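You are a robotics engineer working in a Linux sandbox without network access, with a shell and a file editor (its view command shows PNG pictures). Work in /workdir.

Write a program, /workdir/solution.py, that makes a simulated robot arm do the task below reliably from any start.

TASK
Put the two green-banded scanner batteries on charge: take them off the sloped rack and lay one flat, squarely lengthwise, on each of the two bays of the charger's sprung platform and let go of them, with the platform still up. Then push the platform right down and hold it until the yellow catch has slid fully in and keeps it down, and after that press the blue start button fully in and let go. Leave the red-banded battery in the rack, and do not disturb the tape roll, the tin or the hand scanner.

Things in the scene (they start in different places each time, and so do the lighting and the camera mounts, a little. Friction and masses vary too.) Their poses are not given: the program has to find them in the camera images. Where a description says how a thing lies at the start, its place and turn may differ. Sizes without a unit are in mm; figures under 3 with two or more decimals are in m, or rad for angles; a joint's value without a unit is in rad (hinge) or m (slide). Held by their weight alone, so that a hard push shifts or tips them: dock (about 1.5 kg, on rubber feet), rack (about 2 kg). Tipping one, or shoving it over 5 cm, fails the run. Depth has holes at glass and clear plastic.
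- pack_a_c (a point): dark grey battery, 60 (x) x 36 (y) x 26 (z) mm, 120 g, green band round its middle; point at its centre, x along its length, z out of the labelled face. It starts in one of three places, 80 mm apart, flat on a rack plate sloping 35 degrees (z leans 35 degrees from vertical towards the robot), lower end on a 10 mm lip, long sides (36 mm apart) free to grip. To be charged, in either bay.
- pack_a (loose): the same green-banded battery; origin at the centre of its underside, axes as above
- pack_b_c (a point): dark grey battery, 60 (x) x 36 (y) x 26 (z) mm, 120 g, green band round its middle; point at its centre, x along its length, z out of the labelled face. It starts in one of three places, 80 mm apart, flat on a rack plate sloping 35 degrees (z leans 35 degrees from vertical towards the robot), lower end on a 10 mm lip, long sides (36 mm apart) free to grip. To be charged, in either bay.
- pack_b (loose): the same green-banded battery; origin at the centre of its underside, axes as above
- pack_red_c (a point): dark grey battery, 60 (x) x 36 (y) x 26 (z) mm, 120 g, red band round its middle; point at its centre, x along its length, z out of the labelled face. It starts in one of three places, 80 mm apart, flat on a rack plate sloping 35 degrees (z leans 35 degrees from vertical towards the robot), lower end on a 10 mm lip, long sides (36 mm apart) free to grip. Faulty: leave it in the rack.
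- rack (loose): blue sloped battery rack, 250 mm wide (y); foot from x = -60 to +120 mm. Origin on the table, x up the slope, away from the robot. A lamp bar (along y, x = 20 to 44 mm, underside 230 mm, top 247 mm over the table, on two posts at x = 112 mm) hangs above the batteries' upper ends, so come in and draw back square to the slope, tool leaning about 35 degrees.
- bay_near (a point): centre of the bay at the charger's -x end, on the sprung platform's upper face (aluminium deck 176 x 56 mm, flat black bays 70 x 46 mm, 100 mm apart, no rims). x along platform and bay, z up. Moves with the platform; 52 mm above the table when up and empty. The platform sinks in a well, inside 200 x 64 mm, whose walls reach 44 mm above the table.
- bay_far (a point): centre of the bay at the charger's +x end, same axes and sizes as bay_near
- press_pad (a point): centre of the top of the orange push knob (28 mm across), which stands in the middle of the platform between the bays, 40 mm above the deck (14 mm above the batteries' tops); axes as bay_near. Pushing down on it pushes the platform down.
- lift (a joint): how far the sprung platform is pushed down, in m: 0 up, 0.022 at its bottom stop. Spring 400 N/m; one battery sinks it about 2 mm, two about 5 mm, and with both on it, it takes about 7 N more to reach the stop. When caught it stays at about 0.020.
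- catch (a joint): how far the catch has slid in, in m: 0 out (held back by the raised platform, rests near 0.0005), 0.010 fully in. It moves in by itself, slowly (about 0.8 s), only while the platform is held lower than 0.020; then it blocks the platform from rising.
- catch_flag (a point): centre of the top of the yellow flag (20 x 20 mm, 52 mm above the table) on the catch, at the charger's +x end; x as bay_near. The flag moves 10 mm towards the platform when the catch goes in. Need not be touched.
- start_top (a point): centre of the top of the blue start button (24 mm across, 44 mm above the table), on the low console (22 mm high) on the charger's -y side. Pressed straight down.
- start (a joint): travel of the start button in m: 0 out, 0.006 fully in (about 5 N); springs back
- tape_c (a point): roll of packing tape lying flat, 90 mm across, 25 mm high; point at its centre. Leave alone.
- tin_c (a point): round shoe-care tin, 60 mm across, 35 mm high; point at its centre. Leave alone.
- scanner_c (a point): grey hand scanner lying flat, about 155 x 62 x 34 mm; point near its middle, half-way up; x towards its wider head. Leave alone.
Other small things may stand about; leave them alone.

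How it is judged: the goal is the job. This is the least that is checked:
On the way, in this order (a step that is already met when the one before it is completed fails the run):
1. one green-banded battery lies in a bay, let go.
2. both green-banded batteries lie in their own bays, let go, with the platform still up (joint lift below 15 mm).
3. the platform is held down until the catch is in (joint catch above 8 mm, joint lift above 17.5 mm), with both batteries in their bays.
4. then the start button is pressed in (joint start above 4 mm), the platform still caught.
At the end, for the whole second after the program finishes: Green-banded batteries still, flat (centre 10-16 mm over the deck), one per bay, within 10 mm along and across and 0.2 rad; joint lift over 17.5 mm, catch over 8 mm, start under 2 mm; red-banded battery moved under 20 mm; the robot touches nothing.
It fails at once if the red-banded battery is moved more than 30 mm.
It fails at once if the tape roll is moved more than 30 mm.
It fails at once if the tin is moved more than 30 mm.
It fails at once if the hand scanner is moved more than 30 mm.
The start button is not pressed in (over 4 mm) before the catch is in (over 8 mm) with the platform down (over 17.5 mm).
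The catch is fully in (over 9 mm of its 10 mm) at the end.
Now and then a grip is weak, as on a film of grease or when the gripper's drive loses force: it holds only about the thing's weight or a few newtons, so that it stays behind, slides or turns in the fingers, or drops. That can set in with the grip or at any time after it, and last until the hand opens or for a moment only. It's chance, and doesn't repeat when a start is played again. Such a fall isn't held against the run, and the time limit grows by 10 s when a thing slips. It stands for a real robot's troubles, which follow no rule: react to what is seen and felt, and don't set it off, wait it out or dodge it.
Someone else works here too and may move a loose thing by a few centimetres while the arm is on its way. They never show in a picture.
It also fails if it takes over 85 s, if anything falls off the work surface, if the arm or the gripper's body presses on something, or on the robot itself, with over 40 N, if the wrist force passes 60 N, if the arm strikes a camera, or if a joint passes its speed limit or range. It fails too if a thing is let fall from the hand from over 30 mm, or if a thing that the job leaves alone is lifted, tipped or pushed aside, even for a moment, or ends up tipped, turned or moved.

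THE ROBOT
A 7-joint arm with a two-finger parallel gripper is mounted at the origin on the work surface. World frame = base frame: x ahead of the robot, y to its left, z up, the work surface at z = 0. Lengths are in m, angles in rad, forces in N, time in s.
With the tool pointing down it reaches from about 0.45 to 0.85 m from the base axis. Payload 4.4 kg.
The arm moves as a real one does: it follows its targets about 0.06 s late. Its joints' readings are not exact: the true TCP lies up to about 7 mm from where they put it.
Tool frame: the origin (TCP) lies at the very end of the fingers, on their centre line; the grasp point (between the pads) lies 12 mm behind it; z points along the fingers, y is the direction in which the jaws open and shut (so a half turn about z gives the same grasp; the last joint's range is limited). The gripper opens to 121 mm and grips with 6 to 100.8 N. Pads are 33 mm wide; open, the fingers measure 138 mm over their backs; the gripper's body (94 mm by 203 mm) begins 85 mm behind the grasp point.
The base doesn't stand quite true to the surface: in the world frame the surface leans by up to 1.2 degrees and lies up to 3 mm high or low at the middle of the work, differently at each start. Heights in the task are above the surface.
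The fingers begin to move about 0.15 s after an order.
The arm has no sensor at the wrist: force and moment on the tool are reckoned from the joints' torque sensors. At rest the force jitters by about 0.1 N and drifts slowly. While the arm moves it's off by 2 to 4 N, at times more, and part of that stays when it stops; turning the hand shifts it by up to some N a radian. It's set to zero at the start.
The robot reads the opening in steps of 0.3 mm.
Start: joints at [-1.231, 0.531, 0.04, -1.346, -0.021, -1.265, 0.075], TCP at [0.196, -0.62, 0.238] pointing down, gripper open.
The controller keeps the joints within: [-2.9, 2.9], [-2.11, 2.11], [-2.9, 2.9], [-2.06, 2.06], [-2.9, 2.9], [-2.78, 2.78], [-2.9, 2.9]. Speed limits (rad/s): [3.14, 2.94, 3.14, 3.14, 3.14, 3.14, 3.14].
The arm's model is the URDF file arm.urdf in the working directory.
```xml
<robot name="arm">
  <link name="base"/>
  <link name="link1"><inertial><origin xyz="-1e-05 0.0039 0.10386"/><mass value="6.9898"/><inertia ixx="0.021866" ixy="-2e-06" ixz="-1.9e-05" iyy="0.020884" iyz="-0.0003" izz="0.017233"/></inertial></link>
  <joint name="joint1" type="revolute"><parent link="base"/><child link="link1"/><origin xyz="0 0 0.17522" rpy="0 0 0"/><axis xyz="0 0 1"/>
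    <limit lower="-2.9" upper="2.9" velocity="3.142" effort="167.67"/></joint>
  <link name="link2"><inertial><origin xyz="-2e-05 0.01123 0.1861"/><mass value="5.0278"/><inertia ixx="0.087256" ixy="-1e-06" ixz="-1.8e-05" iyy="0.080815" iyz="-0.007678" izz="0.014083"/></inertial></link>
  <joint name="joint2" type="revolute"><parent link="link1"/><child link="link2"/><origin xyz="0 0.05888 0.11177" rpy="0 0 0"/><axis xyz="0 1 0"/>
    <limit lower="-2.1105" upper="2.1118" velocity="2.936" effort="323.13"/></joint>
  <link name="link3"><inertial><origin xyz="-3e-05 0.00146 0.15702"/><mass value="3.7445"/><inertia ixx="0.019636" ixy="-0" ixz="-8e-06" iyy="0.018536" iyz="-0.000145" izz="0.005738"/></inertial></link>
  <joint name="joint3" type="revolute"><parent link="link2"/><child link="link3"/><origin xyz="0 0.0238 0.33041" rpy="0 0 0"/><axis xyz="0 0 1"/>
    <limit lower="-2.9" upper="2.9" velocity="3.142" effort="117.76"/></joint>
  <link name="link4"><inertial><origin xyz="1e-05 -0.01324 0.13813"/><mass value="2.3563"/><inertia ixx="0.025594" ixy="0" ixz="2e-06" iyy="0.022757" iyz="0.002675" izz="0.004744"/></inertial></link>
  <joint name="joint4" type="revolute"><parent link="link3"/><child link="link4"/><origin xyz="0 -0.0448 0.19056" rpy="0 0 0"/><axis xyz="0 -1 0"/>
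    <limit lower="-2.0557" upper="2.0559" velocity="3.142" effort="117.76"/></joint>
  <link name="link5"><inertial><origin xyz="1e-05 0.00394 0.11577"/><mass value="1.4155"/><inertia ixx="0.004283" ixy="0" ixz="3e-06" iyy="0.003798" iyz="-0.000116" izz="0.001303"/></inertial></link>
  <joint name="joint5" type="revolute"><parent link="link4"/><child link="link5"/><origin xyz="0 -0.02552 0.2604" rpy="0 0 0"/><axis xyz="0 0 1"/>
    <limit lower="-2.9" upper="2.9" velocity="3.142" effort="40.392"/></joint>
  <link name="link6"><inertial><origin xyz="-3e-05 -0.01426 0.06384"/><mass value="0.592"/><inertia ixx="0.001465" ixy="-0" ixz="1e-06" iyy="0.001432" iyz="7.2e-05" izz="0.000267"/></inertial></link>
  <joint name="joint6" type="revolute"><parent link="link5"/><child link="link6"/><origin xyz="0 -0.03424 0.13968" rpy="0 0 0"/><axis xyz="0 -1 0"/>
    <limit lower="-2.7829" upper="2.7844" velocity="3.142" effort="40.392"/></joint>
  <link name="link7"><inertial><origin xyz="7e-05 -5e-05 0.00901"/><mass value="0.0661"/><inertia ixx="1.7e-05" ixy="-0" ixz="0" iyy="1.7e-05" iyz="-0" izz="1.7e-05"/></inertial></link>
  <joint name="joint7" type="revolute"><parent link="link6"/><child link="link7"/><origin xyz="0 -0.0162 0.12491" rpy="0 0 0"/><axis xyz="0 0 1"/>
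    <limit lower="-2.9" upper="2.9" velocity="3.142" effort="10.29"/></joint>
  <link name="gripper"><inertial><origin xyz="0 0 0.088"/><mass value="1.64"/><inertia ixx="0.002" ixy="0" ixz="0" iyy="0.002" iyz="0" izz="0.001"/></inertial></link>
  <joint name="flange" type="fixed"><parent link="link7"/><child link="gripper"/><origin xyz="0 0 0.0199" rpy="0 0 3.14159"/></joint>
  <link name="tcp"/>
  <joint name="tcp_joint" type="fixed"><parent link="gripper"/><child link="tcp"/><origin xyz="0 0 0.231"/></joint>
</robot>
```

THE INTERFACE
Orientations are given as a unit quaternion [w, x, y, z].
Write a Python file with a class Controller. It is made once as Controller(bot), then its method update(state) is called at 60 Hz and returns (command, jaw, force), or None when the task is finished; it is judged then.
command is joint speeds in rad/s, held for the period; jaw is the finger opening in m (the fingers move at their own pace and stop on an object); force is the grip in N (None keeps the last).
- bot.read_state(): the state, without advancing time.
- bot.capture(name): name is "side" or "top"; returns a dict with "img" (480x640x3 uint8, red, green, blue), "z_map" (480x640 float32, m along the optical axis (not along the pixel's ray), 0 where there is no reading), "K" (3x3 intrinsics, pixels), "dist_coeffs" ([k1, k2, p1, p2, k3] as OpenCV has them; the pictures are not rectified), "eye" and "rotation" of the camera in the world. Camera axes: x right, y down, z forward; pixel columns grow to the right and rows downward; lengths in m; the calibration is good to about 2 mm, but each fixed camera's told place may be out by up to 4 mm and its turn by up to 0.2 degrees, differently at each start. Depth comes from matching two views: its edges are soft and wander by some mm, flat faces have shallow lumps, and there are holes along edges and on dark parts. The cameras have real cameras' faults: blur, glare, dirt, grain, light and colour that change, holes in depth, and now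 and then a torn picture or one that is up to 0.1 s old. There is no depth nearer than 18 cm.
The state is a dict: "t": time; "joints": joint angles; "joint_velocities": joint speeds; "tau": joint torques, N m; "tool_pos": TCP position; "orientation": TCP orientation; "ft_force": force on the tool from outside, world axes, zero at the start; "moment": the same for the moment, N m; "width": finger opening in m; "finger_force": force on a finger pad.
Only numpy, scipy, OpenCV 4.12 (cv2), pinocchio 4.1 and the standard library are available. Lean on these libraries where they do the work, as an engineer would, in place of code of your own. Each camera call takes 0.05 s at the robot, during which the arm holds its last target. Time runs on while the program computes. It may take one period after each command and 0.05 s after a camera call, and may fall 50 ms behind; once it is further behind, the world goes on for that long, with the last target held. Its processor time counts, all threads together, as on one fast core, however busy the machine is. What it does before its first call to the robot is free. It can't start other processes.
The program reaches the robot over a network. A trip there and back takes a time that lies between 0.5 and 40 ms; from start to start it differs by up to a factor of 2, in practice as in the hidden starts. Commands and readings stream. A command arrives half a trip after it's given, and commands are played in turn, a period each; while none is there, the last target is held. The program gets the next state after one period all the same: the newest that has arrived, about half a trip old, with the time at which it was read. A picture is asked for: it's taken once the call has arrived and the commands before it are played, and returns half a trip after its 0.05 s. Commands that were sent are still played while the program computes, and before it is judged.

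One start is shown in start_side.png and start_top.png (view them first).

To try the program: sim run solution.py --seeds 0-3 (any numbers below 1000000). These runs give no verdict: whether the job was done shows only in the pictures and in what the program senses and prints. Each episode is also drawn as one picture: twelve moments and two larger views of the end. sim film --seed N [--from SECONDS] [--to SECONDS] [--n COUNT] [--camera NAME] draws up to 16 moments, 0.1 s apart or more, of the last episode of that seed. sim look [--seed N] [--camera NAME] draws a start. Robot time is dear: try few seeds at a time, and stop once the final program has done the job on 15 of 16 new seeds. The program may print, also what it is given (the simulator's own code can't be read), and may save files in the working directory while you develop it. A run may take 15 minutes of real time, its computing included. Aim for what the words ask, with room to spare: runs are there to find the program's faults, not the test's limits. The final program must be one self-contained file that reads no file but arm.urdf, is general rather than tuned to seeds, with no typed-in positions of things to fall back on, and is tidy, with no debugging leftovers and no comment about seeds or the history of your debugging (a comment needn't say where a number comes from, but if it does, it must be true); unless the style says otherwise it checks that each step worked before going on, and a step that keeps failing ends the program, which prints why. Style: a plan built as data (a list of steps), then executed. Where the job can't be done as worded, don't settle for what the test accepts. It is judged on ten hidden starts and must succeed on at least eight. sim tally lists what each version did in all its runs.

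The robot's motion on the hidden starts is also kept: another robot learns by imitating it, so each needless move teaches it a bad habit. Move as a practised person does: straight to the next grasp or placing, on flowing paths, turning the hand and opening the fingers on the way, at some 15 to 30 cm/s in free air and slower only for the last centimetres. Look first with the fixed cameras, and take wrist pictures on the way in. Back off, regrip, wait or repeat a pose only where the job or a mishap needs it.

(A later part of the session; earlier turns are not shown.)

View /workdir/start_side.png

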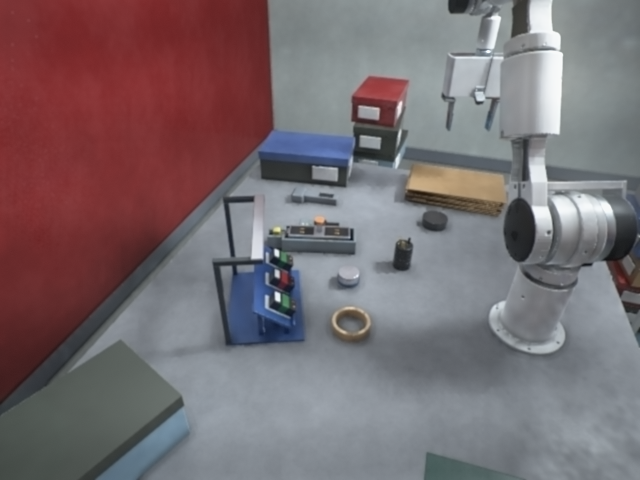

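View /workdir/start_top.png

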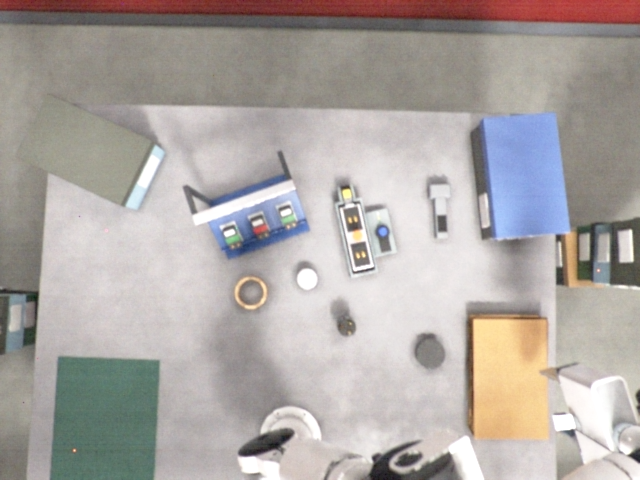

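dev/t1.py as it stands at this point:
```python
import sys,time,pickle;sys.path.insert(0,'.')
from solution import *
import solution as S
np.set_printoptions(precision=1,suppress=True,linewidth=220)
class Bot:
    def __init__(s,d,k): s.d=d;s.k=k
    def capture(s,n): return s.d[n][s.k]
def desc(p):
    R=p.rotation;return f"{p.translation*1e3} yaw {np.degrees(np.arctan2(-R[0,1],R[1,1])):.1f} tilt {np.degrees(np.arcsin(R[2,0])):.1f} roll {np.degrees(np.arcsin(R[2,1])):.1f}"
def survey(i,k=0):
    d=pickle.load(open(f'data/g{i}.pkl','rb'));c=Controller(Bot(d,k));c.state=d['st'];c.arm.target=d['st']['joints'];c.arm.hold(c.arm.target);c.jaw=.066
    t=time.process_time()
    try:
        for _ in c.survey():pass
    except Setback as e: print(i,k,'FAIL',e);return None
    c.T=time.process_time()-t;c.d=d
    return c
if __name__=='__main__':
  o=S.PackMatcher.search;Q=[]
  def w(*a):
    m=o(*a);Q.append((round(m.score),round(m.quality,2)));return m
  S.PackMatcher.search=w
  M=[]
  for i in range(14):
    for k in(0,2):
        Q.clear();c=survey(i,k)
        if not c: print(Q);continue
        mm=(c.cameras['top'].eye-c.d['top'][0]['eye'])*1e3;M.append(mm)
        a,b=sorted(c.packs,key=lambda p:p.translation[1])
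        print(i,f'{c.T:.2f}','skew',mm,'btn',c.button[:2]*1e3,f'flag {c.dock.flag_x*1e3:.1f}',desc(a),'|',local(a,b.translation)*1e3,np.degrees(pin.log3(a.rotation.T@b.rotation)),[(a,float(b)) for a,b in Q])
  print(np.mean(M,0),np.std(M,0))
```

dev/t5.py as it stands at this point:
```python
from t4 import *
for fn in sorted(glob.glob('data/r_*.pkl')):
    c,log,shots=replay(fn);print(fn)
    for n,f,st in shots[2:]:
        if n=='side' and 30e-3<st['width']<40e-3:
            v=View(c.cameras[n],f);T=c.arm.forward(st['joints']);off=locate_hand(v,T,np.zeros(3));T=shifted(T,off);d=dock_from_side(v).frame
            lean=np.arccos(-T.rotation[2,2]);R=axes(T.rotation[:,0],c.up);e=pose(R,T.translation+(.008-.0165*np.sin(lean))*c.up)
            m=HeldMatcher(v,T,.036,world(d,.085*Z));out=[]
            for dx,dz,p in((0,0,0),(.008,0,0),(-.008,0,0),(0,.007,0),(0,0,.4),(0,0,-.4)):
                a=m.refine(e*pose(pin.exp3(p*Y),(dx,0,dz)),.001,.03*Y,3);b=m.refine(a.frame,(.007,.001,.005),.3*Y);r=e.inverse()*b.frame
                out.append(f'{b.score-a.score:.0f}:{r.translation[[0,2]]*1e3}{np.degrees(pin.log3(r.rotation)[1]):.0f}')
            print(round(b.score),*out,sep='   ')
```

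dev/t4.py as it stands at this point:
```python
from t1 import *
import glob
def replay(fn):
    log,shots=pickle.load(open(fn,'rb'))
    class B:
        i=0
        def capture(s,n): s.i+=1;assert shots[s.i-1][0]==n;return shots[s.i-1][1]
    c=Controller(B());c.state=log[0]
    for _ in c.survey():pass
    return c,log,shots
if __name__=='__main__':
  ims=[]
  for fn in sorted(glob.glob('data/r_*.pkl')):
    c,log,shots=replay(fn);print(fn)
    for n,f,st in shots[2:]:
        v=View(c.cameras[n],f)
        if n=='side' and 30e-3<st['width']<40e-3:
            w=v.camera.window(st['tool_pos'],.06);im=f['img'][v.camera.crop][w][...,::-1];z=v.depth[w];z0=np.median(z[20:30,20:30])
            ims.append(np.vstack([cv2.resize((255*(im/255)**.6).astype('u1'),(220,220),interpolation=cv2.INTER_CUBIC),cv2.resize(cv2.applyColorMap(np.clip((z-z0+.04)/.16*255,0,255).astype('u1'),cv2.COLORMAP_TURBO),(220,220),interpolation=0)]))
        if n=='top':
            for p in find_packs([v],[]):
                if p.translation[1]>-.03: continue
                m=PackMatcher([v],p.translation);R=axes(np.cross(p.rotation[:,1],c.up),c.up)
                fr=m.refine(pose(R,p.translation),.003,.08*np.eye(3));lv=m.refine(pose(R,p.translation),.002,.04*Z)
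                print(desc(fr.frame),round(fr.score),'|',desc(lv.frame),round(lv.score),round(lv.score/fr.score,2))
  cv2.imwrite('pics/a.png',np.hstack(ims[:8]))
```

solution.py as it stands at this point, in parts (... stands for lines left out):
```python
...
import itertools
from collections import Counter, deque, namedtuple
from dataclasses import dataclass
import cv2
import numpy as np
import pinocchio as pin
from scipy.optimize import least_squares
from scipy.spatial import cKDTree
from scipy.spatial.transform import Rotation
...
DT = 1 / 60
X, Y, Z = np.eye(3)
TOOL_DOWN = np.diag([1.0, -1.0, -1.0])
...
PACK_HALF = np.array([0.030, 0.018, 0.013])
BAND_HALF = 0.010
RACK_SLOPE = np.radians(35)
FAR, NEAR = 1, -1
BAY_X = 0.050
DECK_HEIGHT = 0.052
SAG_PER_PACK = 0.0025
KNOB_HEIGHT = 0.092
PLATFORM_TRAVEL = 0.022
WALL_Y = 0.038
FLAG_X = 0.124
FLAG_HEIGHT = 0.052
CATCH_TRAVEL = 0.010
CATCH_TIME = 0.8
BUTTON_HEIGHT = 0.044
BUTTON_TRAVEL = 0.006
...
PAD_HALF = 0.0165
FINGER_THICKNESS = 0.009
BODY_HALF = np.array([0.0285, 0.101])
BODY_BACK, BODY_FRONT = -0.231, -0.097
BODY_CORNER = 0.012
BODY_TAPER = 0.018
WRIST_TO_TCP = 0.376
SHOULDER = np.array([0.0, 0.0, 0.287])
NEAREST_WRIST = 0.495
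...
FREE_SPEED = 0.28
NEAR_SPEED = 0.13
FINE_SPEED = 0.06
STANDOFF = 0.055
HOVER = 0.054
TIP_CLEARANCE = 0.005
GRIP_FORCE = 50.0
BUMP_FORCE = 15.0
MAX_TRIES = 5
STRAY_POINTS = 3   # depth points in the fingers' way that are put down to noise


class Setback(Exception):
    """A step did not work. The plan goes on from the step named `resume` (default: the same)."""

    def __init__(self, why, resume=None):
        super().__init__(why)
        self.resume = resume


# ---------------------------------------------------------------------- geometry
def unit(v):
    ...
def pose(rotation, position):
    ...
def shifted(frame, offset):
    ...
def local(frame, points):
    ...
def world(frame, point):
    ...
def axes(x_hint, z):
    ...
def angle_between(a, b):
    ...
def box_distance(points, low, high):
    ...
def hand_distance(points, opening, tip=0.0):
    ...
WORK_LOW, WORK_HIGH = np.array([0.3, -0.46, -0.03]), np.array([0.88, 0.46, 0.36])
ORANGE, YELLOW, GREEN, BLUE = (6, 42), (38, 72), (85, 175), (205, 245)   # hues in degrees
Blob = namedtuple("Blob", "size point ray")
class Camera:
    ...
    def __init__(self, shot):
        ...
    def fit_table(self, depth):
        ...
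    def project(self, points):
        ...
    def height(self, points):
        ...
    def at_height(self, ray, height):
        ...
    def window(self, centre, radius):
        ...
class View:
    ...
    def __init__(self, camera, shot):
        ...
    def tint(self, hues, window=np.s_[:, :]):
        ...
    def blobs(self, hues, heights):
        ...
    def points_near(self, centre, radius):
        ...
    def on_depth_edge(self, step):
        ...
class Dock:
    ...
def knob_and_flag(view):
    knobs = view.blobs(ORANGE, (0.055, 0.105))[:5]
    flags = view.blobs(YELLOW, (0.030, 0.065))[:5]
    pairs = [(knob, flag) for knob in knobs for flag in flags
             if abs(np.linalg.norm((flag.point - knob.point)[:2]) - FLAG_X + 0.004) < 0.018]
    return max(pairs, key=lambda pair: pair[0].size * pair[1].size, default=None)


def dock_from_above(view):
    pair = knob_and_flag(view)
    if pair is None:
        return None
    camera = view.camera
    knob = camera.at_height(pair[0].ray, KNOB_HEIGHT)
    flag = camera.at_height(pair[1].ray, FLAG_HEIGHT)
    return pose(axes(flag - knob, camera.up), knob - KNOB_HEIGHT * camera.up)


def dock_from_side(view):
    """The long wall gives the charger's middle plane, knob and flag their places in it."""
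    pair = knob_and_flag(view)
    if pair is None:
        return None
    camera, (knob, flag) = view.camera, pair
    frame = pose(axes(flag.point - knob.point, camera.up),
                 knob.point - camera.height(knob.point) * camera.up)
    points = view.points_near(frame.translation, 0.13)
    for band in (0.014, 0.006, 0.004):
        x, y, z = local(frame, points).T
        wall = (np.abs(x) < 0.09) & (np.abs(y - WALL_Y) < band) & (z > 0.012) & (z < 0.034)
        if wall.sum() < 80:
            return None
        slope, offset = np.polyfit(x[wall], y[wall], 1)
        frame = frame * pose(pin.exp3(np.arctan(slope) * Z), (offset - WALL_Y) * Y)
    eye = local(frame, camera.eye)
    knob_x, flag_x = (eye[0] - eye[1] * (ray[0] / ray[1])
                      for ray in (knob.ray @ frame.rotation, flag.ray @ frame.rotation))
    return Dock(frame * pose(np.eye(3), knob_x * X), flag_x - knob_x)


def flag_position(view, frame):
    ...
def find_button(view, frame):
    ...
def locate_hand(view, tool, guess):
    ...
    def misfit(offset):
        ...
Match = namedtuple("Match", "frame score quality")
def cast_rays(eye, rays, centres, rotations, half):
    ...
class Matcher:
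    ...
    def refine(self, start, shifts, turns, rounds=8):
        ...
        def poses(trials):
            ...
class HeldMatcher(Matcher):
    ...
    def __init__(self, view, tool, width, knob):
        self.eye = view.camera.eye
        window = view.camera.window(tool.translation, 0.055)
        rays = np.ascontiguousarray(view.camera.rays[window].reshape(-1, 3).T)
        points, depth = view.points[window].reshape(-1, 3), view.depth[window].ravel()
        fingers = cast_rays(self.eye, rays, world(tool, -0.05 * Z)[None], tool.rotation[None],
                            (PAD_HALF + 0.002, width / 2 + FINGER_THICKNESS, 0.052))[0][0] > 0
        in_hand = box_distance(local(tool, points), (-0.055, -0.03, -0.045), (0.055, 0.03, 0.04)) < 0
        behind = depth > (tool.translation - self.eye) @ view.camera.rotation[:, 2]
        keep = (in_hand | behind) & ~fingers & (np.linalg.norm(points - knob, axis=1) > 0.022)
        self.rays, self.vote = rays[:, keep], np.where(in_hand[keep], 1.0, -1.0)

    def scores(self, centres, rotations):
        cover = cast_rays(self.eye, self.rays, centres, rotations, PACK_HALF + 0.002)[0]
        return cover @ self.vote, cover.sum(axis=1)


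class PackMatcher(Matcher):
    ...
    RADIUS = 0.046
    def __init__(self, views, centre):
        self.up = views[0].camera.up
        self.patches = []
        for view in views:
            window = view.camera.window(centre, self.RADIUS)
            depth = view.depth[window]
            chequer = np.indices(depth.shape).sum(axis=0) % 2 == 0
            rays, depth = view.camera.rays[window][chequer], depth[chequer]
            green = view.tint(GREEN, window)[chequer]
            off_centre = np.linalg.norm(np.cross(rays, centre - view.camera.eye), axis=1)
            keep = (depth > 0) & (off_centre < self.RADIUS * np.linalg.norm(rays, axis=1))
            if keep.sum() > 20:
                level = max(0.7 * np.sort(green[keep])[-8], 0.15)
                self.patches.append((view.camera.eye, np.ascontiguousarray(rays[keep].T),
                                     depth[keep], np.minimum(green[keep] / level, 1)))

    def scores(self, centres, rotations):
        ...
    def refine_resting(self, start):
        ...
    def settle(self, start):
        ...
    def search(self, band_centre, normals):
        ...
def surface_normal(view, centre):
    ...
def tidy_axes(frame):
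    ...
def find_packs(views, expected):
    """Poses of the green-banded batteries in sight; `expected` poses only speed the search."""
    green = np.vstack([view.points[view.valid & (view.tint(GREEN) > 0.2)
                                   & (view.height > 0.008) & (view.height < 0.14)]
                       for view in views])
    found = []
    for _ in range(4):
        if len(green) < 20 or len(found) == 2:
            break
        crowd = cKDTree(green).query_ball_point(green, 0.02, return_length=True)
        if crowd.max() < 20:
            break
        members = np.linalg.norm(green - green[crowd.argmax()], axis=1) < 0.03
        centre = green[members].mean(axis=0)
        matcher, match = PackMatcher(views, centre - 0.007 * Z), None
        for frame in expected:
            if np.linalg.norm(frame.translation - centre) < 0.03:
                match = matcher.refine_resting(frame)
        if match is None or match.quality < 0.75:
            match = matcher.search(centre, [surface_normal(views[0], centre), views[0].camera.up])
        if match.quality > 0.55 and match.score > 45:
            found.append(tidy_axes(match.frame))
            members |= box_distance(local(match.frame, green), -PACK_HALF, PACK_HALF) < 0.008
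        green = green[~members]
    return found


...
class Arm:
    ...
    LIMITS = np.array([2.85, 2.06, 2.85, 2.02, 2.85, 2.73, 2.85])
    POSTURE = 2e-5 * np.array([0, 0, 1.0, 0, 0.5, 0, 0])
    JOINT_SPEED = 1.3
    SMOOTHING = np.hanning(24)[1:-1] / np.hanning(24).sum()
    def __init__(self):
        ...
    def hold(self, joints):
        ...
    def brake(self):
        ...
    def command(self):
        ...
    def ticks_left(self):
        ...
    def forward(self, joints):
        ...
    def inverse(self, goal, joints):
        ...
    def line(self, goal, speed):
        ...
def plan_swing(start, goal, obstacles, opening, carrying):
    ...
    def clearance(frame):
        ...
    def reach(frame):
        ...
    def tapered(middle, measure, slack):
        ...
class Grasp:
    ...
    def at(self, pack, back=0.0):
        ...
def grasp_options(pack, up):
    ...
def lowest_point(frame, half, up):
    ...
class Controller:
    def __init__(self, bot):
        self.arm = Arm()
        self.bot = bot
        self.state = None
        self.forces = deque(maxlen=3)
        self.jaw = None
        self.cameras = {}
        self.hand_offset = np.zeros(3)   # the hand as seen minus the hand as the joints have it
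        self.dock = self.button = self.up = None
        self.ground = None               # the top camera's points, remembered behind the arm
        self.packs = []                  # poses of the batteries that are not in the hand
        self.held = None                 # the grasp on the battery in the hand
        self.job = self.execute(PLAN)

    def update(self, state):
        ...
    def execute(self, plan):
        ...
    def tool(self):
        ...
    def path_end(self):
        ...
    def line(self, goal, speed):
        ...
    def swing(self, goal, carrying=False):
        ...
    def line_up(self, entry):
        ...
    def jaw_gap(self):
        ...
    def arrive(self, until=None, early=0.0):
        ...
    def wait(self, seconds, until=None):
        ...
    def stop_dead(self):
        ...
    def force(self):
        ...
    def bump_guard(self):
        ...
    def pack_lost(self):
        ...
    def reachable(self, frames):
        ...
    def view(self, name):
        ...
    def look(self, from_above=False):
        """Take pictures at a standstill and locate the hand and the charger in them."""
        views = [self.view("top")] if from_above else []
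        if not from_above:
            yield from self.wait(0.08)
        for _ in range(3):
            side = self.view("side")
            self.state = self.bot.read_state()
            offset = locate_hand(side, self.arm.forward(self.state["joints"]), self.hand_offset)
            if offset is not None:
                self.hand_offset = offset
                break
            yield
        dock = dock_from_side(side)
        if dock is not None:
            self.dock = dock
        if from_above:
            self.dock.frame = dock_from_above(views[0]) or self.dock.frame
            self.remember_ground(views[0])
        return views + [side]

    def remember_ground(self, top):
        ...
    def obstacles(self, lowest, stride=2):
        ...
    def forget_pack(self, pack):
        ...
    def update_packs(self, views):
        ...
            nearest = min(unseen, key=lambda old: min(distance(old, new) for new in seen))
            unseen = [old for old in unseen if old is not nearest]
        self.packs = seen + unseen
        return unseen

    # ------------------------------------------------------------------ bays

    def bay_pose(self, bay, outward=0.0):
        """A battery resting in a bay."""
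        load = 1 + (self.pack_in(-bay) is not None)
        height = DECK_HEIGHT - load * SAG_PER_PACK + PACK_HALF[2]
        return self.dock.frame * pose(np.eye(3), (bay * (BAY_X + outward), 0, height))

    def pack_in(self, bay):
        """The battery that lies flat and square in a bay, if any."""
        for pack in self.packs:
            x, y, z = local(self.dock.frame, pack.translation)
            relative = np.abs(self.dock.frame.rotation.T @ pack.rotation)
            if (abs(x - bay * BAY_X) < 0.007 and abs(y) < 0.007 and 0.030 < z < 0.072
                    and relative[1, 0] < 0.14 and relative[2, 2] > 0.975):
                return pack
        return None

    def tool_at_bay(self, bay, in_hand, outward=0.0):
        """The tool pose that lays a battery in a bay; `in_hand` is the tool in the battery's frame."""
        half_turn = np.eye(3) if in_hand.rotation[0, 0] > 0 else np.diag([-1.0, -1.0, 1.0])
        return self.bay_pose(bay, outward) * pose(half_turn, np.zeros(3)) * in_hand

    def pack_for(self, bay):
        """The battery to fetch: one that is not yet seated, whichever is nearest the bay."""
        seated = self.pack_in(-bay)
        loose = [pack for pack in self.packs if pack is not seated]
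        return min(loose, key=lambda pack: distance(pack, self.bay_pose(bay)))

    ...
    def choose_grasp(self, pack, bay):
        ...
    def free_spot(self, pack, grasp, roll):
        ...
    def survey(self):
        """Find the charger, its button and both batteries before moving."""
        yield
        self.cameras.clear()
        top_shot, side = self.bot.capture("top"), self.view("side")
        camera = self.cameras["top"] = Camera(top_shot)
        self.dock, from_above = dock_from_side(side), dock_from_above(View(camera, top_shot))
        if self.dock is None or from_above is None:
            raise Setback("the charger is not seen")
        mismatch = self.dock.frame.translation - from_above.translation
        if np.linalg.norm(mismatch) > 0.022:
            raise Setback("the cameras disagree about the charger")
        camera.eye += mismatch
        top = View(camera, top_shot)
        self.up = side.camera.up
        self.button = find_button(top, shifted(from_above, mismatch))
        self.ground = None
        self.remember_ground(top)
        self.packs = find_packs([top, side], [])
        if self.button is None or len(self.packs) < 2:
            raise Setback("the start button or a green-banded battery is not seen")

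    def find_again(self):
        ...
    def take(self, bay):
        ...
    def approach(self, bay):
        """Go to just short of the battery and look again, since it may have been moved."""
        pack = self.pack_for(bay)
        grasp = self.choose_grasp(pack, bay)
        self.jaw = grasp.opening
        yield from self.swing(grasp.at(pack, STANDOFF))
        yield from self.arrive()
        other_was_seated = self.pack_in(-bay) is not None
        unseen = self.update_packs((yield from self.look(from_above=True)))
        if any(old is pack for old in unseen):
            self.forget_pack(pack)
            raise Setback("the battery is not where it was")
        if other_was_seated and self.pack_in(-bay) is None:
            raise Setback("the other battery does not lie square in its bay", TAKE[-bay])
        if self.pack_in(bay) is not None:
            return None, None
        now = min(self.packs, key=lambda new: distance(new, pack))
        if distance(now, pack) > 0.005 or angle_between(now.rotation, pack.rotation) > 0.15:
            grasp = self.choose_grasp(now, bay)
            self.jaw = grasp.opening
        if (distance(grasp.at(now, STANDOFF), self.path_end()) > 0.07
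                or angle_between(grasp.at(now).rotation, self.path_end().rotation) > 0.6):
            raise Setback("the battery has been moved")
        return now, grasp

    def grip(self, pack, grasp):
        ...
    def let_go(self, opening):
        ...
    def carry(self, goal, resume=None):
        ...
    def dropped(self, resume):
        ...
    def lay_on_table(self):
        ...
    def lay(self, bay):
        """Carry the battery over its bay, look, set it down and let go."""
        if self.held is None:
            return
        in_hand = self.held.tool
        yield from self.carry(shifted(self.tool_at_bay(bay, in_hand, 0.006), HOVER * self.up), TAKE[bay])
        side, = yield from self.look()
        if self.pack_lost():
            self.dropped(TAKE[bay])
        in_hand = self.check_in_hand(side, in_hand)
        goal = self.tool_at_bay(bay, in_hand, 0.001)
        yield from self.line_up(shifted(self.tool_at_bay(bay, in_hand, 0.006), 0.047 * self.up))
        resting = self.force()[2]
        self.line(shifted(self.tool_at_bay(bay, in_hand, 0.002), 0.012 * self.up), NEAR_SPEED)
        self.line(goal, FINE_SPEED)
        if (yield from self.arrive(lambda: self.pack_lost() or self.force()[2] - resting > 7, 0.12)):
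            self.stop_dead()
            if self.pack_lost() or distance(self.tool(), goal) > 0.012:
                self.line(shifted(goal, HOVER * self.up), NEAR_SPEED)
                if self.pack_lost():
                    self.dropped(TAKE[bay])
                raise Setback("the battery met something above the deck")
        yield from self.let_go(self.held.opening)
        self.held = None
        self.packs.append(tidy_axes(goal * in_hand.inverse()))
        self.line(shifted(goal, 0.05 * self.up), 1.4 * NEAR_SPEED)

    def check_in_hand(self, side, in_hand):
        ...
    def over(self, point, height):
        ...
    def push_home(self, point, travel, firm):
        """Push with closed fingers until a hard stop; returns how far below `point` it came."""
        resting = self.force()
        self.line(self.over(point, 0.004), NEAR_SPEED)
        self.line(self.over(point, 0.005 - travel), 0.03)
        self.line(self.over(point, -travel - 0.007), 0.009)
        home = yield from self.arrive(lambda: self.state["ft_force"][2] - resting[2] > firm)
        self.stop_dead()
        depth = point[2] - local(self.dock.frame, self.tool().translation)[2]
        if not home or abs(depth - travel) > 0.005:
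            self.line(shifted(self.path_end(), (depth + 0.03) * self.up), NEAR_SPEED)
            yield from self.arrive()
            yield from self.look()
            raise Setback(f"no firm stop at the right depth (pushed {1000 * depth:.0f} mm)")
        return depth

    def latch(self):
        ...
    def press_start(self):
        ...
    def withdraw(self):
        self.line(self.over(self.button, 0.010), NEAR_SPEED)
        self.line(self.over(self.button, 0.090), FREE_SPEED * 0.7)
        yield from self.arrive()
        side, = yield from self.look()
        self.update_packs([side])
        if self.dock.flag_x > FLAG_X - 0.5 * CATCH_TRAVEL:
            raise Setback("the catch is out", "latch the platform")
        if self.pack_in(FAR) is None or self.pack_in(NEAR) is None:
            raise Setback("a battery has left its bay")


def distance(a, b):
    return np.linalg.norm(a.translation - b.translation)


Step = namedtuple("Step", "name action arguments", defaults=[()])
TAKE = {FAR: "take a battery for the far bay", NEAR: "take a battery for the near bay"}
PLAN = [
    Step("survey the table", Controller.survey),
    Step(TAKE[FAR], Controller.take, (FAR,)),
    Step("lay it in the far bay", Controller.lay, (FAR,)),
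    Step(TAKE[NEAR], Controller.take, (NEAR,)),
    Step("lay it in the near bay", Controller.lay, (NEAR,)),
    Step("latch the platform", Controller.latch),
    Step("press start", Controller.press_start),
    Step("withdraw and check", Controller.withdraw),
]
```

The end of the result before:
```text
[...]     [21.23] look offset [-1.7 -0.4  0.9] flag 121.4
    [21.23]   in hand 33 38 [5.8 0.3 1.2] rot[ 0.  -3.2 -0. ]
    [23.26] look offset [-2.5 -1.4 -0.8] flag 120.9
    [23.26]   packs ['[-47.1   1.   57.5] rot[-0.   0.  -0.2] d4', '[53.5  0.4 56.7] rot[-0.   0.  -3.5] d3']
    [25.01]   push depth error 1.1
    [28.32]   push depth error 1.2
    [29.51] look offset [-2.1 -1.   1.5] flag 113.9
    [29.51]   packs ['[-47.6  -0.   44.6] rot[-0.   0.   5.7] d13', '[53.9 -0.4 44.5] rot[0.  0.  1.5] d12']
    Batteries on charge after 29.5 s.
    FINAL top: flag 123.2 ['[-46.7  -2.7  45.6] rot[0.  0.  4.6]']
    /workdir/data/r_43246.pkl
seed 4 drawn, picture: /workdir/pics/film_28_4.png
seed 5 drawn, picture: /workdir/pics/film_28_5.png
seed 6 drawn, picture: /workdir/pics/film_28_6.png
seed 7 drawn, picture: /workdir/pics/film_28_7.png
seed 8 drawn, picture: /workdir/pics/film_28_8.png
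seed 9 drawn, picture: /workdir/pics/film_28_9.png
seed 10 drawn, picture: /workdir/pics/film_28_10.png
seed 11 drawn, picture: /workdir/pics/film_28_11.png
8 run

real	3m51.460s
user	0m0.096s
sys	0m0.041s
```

```bash
cd /workdir; cat > dev/t6.py <<'E'
from t4 import *
rows=[];A=[]
for fn in sorted(glob.glob('data/r_*.pkl')):
    c,log,shots=replay(fn);print(fn);last=None
    for n,f,st in shots[2:]:
        if n!='side':continue
        v=View(c.cameras[n],f);T=c.arm.forward(st['joints']);off=locate_hand(v,T,np.zeros(3))
        if off is None: print('none');continue
        T=shifted(T,off);p=local(T,v.points_near(world(T,-.12*Z),.2));e=local(T,v.camera.eye);ang=np.degrees(np.arctan2(e[0],-e[1]))
        m=(abs(p[:,0])<.045)&(p[:,2]>-.215)&(p[:,2]<-.125)&(p[:,1]>-.115)
        fr=p[m&(p[:,1]<-.092)];fr2=p[m&(p[:,1]<-.085)]
        fi=p[(abs(p[:,0])<.04)&(p[:,2]>-.05)&(p[:,2]<-.028)&(abs(p[:,1]+st['width']/2+.009)<.008)]
        r=np.r_[ang,fr[:,0].mean()*1e3,np.percentile(fr2[:,0],[3,97]).mean()*1e3,np.ptp(np.percentile(fr2[:,0],[3,97]))*1e3,(np.percentile(fi[:,0],[3,97]).mean()*1e3 if len(fi)>30 else np.nan),st['width']*1e3,st['tool_pos'][1]*1e3];A.append(r)
        if 30e-3<st['width']<40e-3 and len(rows)<16:
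            im=np.zeros((420,220,3),'u1');cv2.line(im,(110,0),(110,420),(60,60,60))
            for q,col in((p[m],(255,255,255)),(fi,(0,200,255))):
                u=(q[:,0]*2200+110).astype(int);w=((q[:,1]+.115)*2200).astype(int);k=w<420;im[w[k],u[k]]=col
            cv2.rectangle(im,(int(110-27.5*2.2),int(15*2.2)),(int(110+27.5*2.2),500),(0,150,0));cv2.putText(im,f'{fn[7:12]} {ang:.0f}',(5,410),0,.5,(0,255,255));rows.append(im)
A=np.array(A);A=A[np.argsort(A[:,0])];print(A)
cv2.imwrite('pics/a.png',cv2.dilate(np.vstack([np.hstack(rows[:8]),np.hstack(rows[8:16])]),np.ones((2,2),'u1')))
log,shots=pickle.load(open('data/r_43246.pkl','rb'))
cv2.imwrite('pics/b.png',np.hstack([cv2.resize(f['img'][150:310,290:420,::-1],None,fx=3,fy=3) for n,f,st in shots if n=='top'][:5]))
E
python3 dev/t6.py
```

View /workdir/pics/a.png

View /workdir/pics/b.png

```text
data/r_42098.pkl
data/r_43246.pkl
data/r_44452.pkl
data/r_45046.pkl
data/r_45995.pkl
data/r_47471.pkl
data/r_48780.pkl
data/r_48972.pkl
[[ -37.1   -4.6   -4.2   47.7   -1.1   36.9 -211.5]
 [ -35.    -4.    -3.    48.7   -0.7   35.9  -89.8]
 [ -32.8   -2.5   -2.7   50.9    1.4   35.9 -191. ]
 [ -31.1   -3.2   -3.3   48.6    0.6   36.9 -182.1]
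 [ -30.6   -3.    -3.2   50.1    0.9   36.1 -165.4]
 [ -30.1   -2.4   -2.    50.    -0.3   36.1 -170.7]
 [ -30.    -3.7   -2.3   48.7   -1.2   35.9 -218.2]
 [ -29.7   -2.7   -2.6   50.6    0.4   35.9  -74.9]
 [ -29.4   -2.2   -2.1   50.5    0.5    0.5 -204.2]
 [ -28.8   -2.9   -2.9   52.4    1.7    0.5 -202.6]
 [ -28.8   -3.2   -2.7   50.5    0.3   66.  -210. ]
 [ -27.9   -2.4   -1.5   50.4    0.1   35.9 -191.8]
 [ -27.2   -1.8   -2.1   50.9    1.8   65.5 -189.8]
 [ -26.8   -2.8   -2.8   49.    -2.6    0.5 -209.9]
 [ -26.8   -2.2   -2.1   49.4   -1.6    0.5 -208.8]
 [ -26.7   -2.1   -1.9   49.7   -0.1    0.5 -276.9]
 [ -25.5   -1.    -1.    49.3    0.6    0.5 -183.3]
 [ -25.5   -1.8   -0.7   51.     0.     0.5 -183.3]
 [ -25.3   -1.5   -1.3   49.8    1.     0.5 -182.7]
 [ -25.1   -3.1   -2.5   51.3   -0.     0.5 -283.9]
 [ -24.8   -1.6   -1.8   51.9    1.5    0.5  -85. ]
 [ -24.7   -2.6   -2.3   49.7   -1.6    0.5  -85. ]
 [ -24.6   -2.5   -2.6   50.1    0.9   35.9 -192.2]
 [ -23.8   -1.5   -1.1   49.6   -0.8    0.5 -182.1]
 [ -23.6   -1.8   -1.8   51.2    0.9    0.5 -256.5]
 [ -23.    -1.6   -1.4   52.4    2.4    0.5 -256.3]
 [ -22.9   -1.8   -1.6   51.5   -2.3    0.5 -256.2]
 [ -22.7   -1.4   -1.6   50.6   -0.9    0.5 -159.4]
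 [ -22.4   -1.    -1.2   52.1   -0.7    0.5 -256.2]
 [ -22.1   -1.7   -2.1   51.3   -1.3    0.5 -256.3]
 [ -22.    -2.    -1.9   51.4    2.6   36.4 -144.1]
 [ -20.5   -1.8   -1.8   50.4   -0.6    0.5 -161.1]
 [ -20.5   -1.5   -2.1   49.9    0.2    0.5 -162.6]
 [ -19.    -1.5   -1.4   50.8   -1.4    0.5 -238.4]
 [ -18.8   -0.3   -1.1   50.8   -1.5   36.4 -150.3]
 [ -16.2   -0.7   -0.8   52.     0.5   35.9 -135.2]
 [ -16.    -1.2   -1.    50.5    0.2    0.5 -141.5]
 [ -15.8   -0.5   -0.6   51.4   -0.8    0.5 -141.8]
 [ -14.7   -0.7   -0.9   51.6   -0.4    0.5 -218.3]
 [ -13.7   -0.4   -0.2   51.6   -1.5   35.9  -47.8]
 [ -11.8   -1.1   -1.1   51.5   -0.3   35.9 -221.6]
 [ -10.3   -0.1   -0.3   51.9    1.6   36.1 -234.8]
 [  -4.8   -0.2   -0.7   52.6   -0.2    0.5 -234.1]
 [  -4.4   -0.1   -0.6   52.    -2.9   35.9  -60.7]
 [  -4.4    0.    -0.6   51.9   -1.2    0.5 -235.9]
 [  -4.3    0.3   -0.1   50.9   -1.6    0.5 -308.3]
 [  -3.3    0.     0.4   52.3   -1.6    0.5  -53.5]
 [  -3.3    0.2   -0.4   52.2   -3.2    0.5  -53.5]
 [  -3.1    0.2   -0.2   50.    -1.4    0.5 -128.5]
 [   0.9    1.3    0.5   51.    -1.4   66.    71.6]
 [   9.     3.6    1.6   51.7   -2.6   66.   235.2]
 [  11.3    2.2    1.3   51.    -1.7   66.   239.4]
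 [  14.4    2.8    1.5   51.9   -1.4   66.    88.2]
 [  14.8    2.6    1.8   51.9   -2.8   66.    86.5]
 [  14.8    2.8    2.1   52.8   -0.6   66.   319.5]
 [  16.7    3.3    2.8   51.7   -1.9   66.    97.5]
 [  17.6    3.2    1.7   51.3   -1.3   66.   244.3]
 [  17.8    3.7    2.9   50.6   -2.3   66.    24.3]
 [  18.3    4.2    3.5   49.9   -1.2   66.   238.5]
 [  19.6    3.     2.3   50.7    1.5   66.   320. ]
 [  21.     3.7    2.6   50.4   -0.7   66.   240. ]
 [  21.7    5.4    3.7   49.9   -1.4   66.   103. ]
 [  22.4    3.8    2.7   50.9   -0.7   66.   312.3]
 [  23.1    4.9    3.8   49.7   -1.1   66.   184.6]
 [  27.     4.2    3.3   50.    -2.    66.   228.9]
 [  27.5    5.     3.2   49.7   -0.1   66.   160.9]]
```

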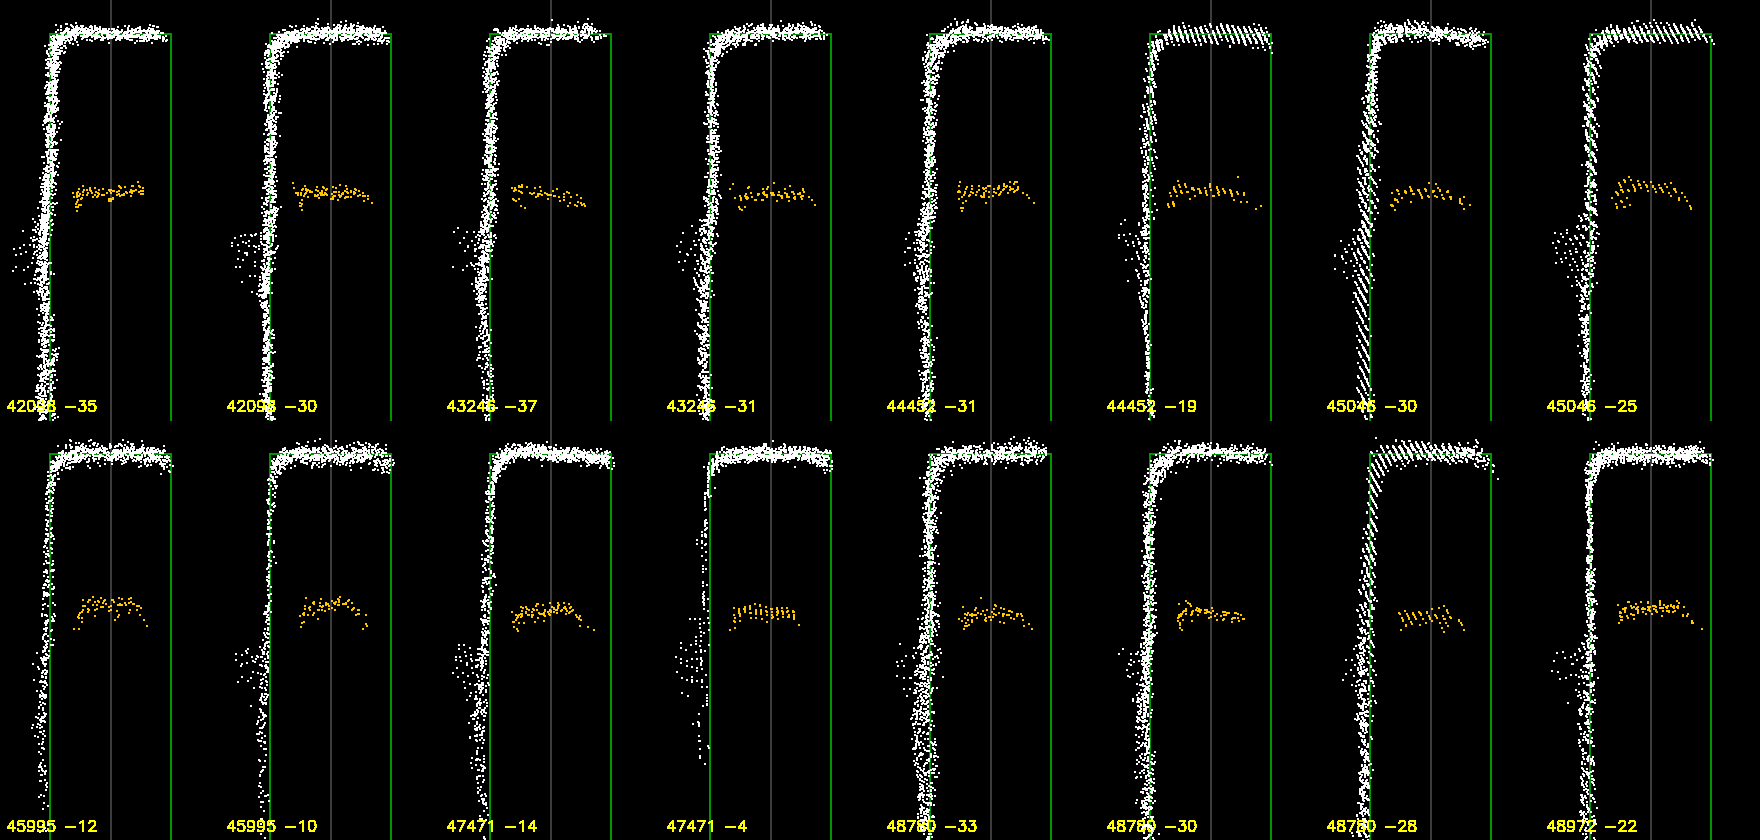

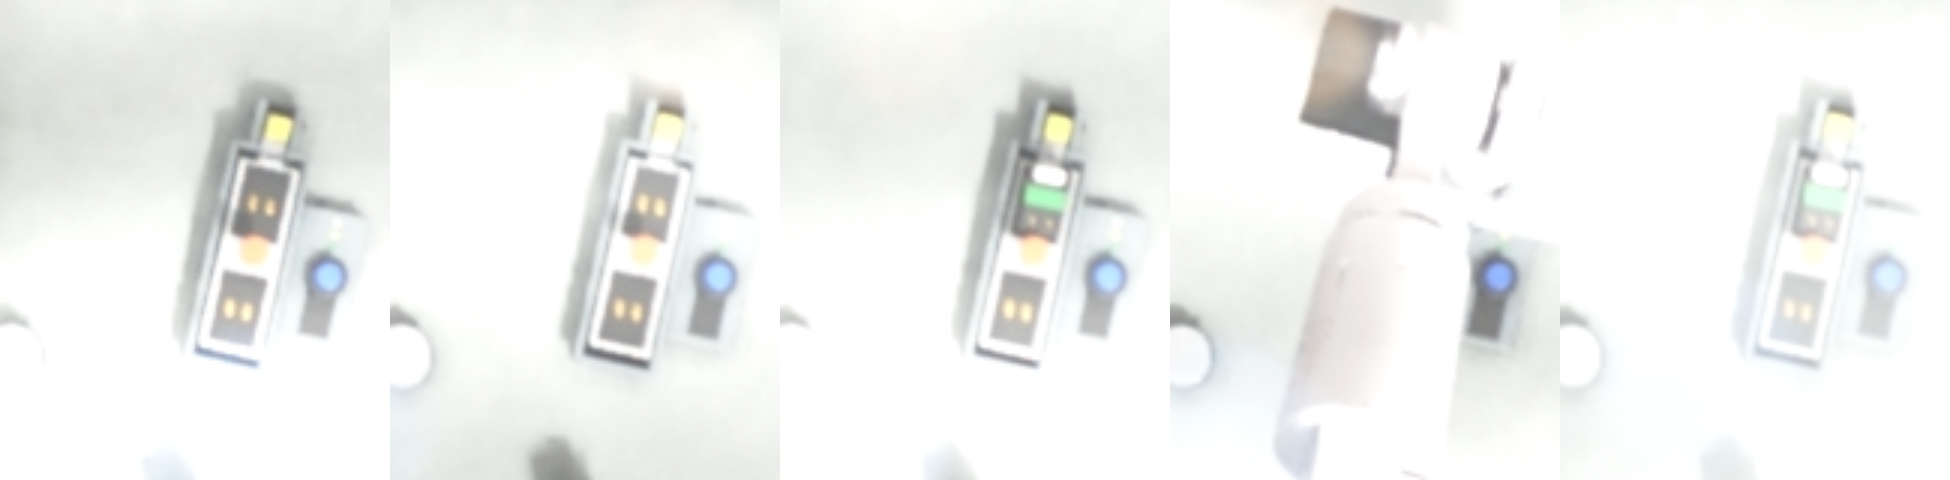

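```bash
cd /workdir; python3 - <<'E'
s=open('solution.py').read()
def rep(a,b):
    global s
    assert s.count(a)==1,(s.count(a),a)
    s=s.replace(a,b)
def between(a,b,new):
    global s
    i=s.index(a);j=s.index(b,i);s=s[:i]+new+s[j:]
between('def dock_from_above','def dock_from_side','''def dock_from_above(view, guess):
    """The charger's frame near `guess`. Glare drags colours about, so depth anchors the knob."""
    camera = view.camera
    points = view.points_near(world(guess, KNOB_HEIGHT * Z), 0.07)
    points = points[np.abs(camera.height(points) - KNOB_HEIGHT) < 0.011]
    points = points[np.linalg.norm(local(guess, points)[:, :2], axis=1) < 0.065]
    if len(points) < 30:
        return None
    knob = np.median(points, axis=0)
    points = points[np.linalg.norm(points - knob, axis=1) < 0.022]
    if not 30 <= len(points) < 170:
        return None
    knob, heading = points.mean(axis=0), guess.rotation[:, 0]
    pair = knob_and_flag(view)
    if pair is not None and np.linalg.norm(pair[0].point - knob) < 0.015:
        by_colour = camera.at_height(pair[0].ray, camera.height(knob))
        knob = knob + 0.6 * np.clip(by_colour - knob, -0.0025, 0.0025)
        heading = camera.at_height(pair[1].ray, FLAG_HEIGHT) - knob
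    return pose(axes(heading, camera.up), knob - camera.height(knob) * camera.up)


''')
between('        dock = dock_from_side(side)\n        if dock is not None','        return views + [side]','''        if from_above and distance(self.tool(), self.dock.frame) > 0.18:
            self.dock.frame = dock_from_above(views[0], self.dock.frame) or self.dock.frame
        else:
            self.dock = dock_from_side(side) or self.dock
        if from_above:
            self.remember_ground(views[0])
''')
between('        top_shot, side = self.bot.capture','        self.ground = None\n        self.remember','''        top_shot, side = self.bot.capture("top"), self.view("side")
        camera = self.cameras["top"] = Camera(top_shot)
        self.up, self.dock = side.camera.up, dock_from_side(side)
        from_above = self.dock and dock_from_above(View(camera, top_shot), self.dock.frame)
        if from_above is None:
            raise Setback("the charger is not seen")
        mismatch = self.dock.frame.translation - from_above.translation
        if np.linalg.norm(mismatch) > 0.022:
            raise Setback("the cameras disagree about the charger")
        camera.eye += mismatch
        top = View(camera, top_shot)
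        self.button = find_button(top, shifted(from_above, mismatch))
        if self.button is None:
            self.button = find_button(side, self.dock.frame)
''')
rep("view.tint(GREEN) > 0.2)","view.tint(GREEN) > 0.13)")
rep("[-8], 0.15)","[-8], 0.1)")
between('    def bay_pose','    def tool_at_bay','''    def bay_pose(self, bay, outward=0.0):
        """A battery resting in a bay."""
        load = 1 + (self.pack_in(-bay, ROUGHLY) is not None)
        height = DECK_HEIGHT - load * SAG_PER_PACK + PACK_HALF[2]
        return self.dock.frame * pose(np.eye(3), (bay * (BAY_X + outward), 0, height))

    def pack_in(self, bay, fit=SQUARELY):
        """The battery that lies flat in a bay, if any."""
        for pack in self.packs:
            x, y, z = local(self.dock.frame, pack.translation)
            relative = np.abs(self.dock.frame.rotation.T @ pack.rotation)
            if (max(abs(x - bay * BAY_X), abs(y)) < fit.offset and 0.030 < z < 0.072
                    and relative[1, 0] < np.sin(fit.turn) and relative[2, 2] > 0.975):
                return pack
        return None

''')
rep("seated = self.pack_in(-bay)\n","seated = self.pack_in(-bay, ROUGHLY)\n")
rep("other_was_seated = self.pack_in(-bay) is not None","other_was_seated = self.pack_in(-bay, ROUGHLY) is not None")
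rep("if other_was_seated and self.pack_in(-bay) is None","if other_was_seated and self.pack_in(-bay, ROUGHLY) is None")
rep('''        unseen = self.update_packs((yield from self.look(from_above=True)))
        if any(old is pack for old in unseen):
''','''        for _ in range(3):
            unseen = self.update_packs((yield from self.look(from_above=True)))
            if not any(old is pack for old in unseen):
                break
        else:
''')
rep('''

class Setback(Exception)''','''
# How well a battery must lie in its bay: to be left as it is, to count as done, to count as there.
Fit = namedtuple("Fit", "offset turn")
SQUARELY, ACCEPTABLY, ROUGHLY = Fit(0.006, 0.15), Fit(0.010, 0.2), Fit(0.013, 0.35)


class Setback(Exception)''')
between('''        side, = yield from self.look()
        self.update_packs([side])
        if self.dock.flag_x''','def distance(a, b)','''
    def confirm(self):
        self.update_packs((yield from self.look()))
        if self.dock.flag_x > FLAG_X - 0.5 * CATCH_TRAVEL:
            raise Setback("the catch is not seen to be in")
        if self.pack_in(FAR, ACCEPTABLY) is None or self.pack_in(NEAR, ACCEPTABLY) is None:
            raise Setback("a battery has left its bay")


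''')
rep('''    Step("withdraw and check", Controller.withdraw),
''','''    Step("withdraw", Controller.withdraw),
    Step("confirm the result", Controller.confirm),
''')
rep("0.005 - travel), 0.03)","0.004 - travel), 0.03)")
rep("-travel - 0.007), 0.009)","-travel - 0.007), 0.011)")
rep('''        behind = depth > (tool.translation - self.eye) @ view.camera.rotation[:, 2]
''','''        behind = depth > (tool.translation - self.eye) @ view.camera.rotation[:, 2] + BEH
''')
rep("PACK_HALF + 0.002)[0]","PACK_HALF + GROW)[0]")
s+="\nBEH=0;GROW=.002\n"
open('solution.py','w').write(s)
E
cat > dev/t7.py <<'E'
from t4 import *
truth={'45046':(3.3,2.6),'44452':(2.3,-.3),'48972':(3.2,4.7),'42098':(1,2.4),'47471':(-.1,2),'45995':(.2,-.2),'48780':(6.3,8.2),'43246':(2.5,4.1)}
L=[]
for k,tr in truth.items():
    c,log,shots=replay(f'data/r_{k}.pkl');j=0
    for n,f,st in shots[2:]:
        if n=='side' and 30e-3<st['width']<40e-3 and j<2:
            v=View(c.cameras[n],f);T=c.arm.forward(st['joints']);off=locate_hand(v,T,np.zeros(3));T=shifted(T,off);d=dock_from_side(v).frame
            lean=np.arccos(-T.rotation[2,2]);R=axes(T.rotation[:,0],c.up);e=pose(R,T.translation+(.008-.0165*np.sin(lean))*c.up)
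            L.append((v,T,d,e,tr[j]));j+=1
print(np.array([l[4] for l in L]))
for beh in(0,.05,.08):
  for grow in(.002,0,-.002):
    S.BEH=beh;S.GROW=grow;R=[]
    for v,T,d,e,tr in L:
        m=HeldMatcher(v,T,.036,world(d,.085*Z));a=m.refine(e,(.005,.001,.003),0*Y);b=m.refine(a.frame,(.005,.001,.005),.3*Y);r=(e.inverse()*a.frame).translation*1e3
        R.append((r[0]-tr,r[2],b.score-a.score,a.score,r[0]))
    R=np.array(R);print(beh,grow,R.mean(0),R.std(0),R[:,2].max().round(),R[:,4])
E
export OMP_NUM_THREADS=1; python3 dev/t7.py; python3 dev/t1.py | cut -c1-70
```

```text
[ 3.3  2.6  2.3 -0.3  3.2  4.7  1.   2.4 -0.1  2.   0.2 -0.2  6.3  8.2  2.5  4.1]
0 0.002 [ 1.8  1.6  2.4 37.4  4.4] [ 1.5  2.5  3.1 20.8  1.5] 11.0 [4.8 3.6 3.8 5.3 4.6 4.4 4.  5.3 2.3 2.4 2.1 3.2 7.3 6.9 3.9 6.7]
0 0 [ 1.  -0.1  0.3 44.4  3.6] [ 1.3  2.5  0.8 18.5  1.5] 2.0 [4.6 3.  3.9 2.3 4.  3.3 1.9 4.  1.9 2.5 3.2 1.3 6.5 5.8 3.3 6. ]
0 -0.002 [ 0.1 -2.8  0.2 41.5  2.7] [ 1.5  2.7  1.8 16.5  1.9] 3.0 [5.5 1.4 2.7 1.8 3.2 4.1 0.2 2.1 1.4 1.6 0.9 1.4 8.1 4.4 2.1 2.8]
0.05 0.002 [ 1.7  1.6  2.1 40.   4.3] [ 1.6  2.4  2.5 20.6  1.6] 7.0 [4.8 3.1 3.6 5.2 4.6 4.3 3.9 5.5 2.3 2.1 2.1 3.1 7.3 6.9 3.9 6.1]
0.05 0 [ 0.8 -0.3  0.4 46.6  3.4] [ 1.3  2.5  0.7 18.7  1.6] 2.0 [4.6 3.  3.5 1.9 3.7 3.4 2.2 3.  1.9 1.4 3.2 1.3 6.5 5.8 3.3 6.2]
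0.05 -0.002 [-0.3 -2.6  0.2 42.6  2.3] [ 1.5  2.8  1.9 16.5  1.9] 4.0 [ 5.5  0.5  2.2  1.   3.1  4.  -0.7  0.8  1.2  1.5  0.9  1.4  6.9  4.4  1.8  2.7]
0.08 0.002 [ 1.6  1.3  1.6 42.1  4.3] [ 1.4  2.3  2.  20.5  1.6] 6.0 [4.8 3.3 3.1 5.  4.4 4.6 3.9 5.3 2.3 2.5 2.1 2.2 7.3 7.2 3.9 6.3]
0.08 0 [ 0.4 -0.4  0.3 47.8  3. ] [ 1.5  2.3  0.5 18.5  1.5] 2.0 [4.6 2.9 2.3 2.  1.9 3.1 2.  2.7 1.9 1.4 3.5 0.4 6.5 5.4 3.3 4.4]
0.08 -0.002 [-0.4 -2.6  0.6 43.   2.2] [ 1.6  2.7  1.1 16.5  2. ] 4.0 [ 5.5  0.5  1.6  0.6  2.8  4.4 -0.6  0.4  1.2  1.5  0.9  1.3  6.9  4.1  1.8  2.4]
0 0.42 skew [ 0.1 -9.2  5.5] btn [ -2.3 -75.4] flag 124.7 [671.3  43.2
0 0.36 skew [  0.2 -10.    5.4] btn [ -2.1 -75.9] flag 124.4 [670.5  4
1 0.45 skew [-3.4 -2.7 -3.4] btn [ -1.1 -74.3] flag 122.0 [621.  225.7
1 0.45 skew [-3.3 -2.8 -3.7] btn [ -0.4 -74.4] flag 122.8 [620.9 225.1
2 0.33 skew [ 1.3 -1.4 -4.1] btn [ -2.1 -76.9] flag 121.5 [620.1  75.2
2 0.32 skew [ 1.4  0.2 -3.8] btn [ -0.6 -75.4] flag 121.5 [621.8  73.5
3 0.35 skew [ 3.4  2.3 -3.9] btn [ -0.8 -74.5] flag 123.8 [618.1 206.8
3 0.38 skew [ 3.9  2.2 -3.9] btn [ -0.1 -74.2] flag 122.8 [618.8 207.3
4 0.33 skew [3.6 0.4 1.9] btn [  0.1 -75.5] flag 121.5 [630.9  74.1  7
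4 0.42 skew [2.9 0.9 1.7] btn [ -1.2 -74.7] flag 122.2 [630.   74.8  7
5 0.35 skew [4.1 0.8 1.1] btn [ -1.4 -75.5] flag 123.0 [693.3  93.   7
5 0.40 skew [3.7 0.5 1. ] btn [ -1.4 -75.6] flag 123.1 [692.4  92.2  7
6 0.45 skew [2.8 4.2 3.2] btn [ -1.3 -75.6] flag 123.1 [548.  253.1  8
6 0.46 skew [2.9 4.7 3.3] btn [ -1.6 -75.2] flag 123.2 [547.2 253.2  8
7 0.38 skew [3.4 2.8 1.6] btn [ -0.1 -76.3] flag 122.0 [655.8  95.2  8
7 0.44 skew [4.5 3.8 1.9] btn [  0.8 -76.1] flag 121.9 [656.2  95.2  7
8 0.45 skew [-1.9 -5.2  1.4] btn [ -0.7 -76.1] flag 123.2 [663.4 114.1
8 0.41 skew [-2.  -5.5  1.3] btn [ -0.5 -76.3] flag 123.6 [663.5 114. 
9 0.43 skew [-1.9  2.7 -4.6] btn [ -1.5 -73.6] flag 123.4 [583.4 174.4
9 0.43 skew [-3.2  2.1 -4.3] btn [ -2.7 -74.5] flag 123.5 [582.8 174.1
10 0.43 skew [ 0.5  3.4 -4. ] btn [ -0.7 -75. ] flag 122.5 [603.3  34.
10 0.39 skew [ 0.7  2.2 -3.9] btn [ -0.5 -75.5] flag 123.5 [603.4  33.
11 0.43 skew [ 9.6  1.4 -1.7] btn [  1.5 -72.8] flag 122.8 [557.6 242.
11 0.45 skew [ 7.3  1.7 -2. ] btn [ -1.6 -75.1] flag 123.5 [557.3 242.
12 0.44 skew [3.9 3.1 6.7] btn [  0. -76.] flag 122.7 [641.9 107.8  80
12 0.37 skew [3.2 2.7 6.6] btn [ -0.3 -76.2] flag 122.8 [641.5 107.4  
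13 0.41 skew [-2.  -3.7 -5.9] btn [ -1.7 -75. ] flag 123.8 [621.4 205.
13 0.41 skew [-1.7 -4.6 -6.1] btn [ -0.8 -75.2] flag 125.2 [621.8 205.
[ 1.6 -0.1 -0.5] [3.2 3.9 3.9]
```

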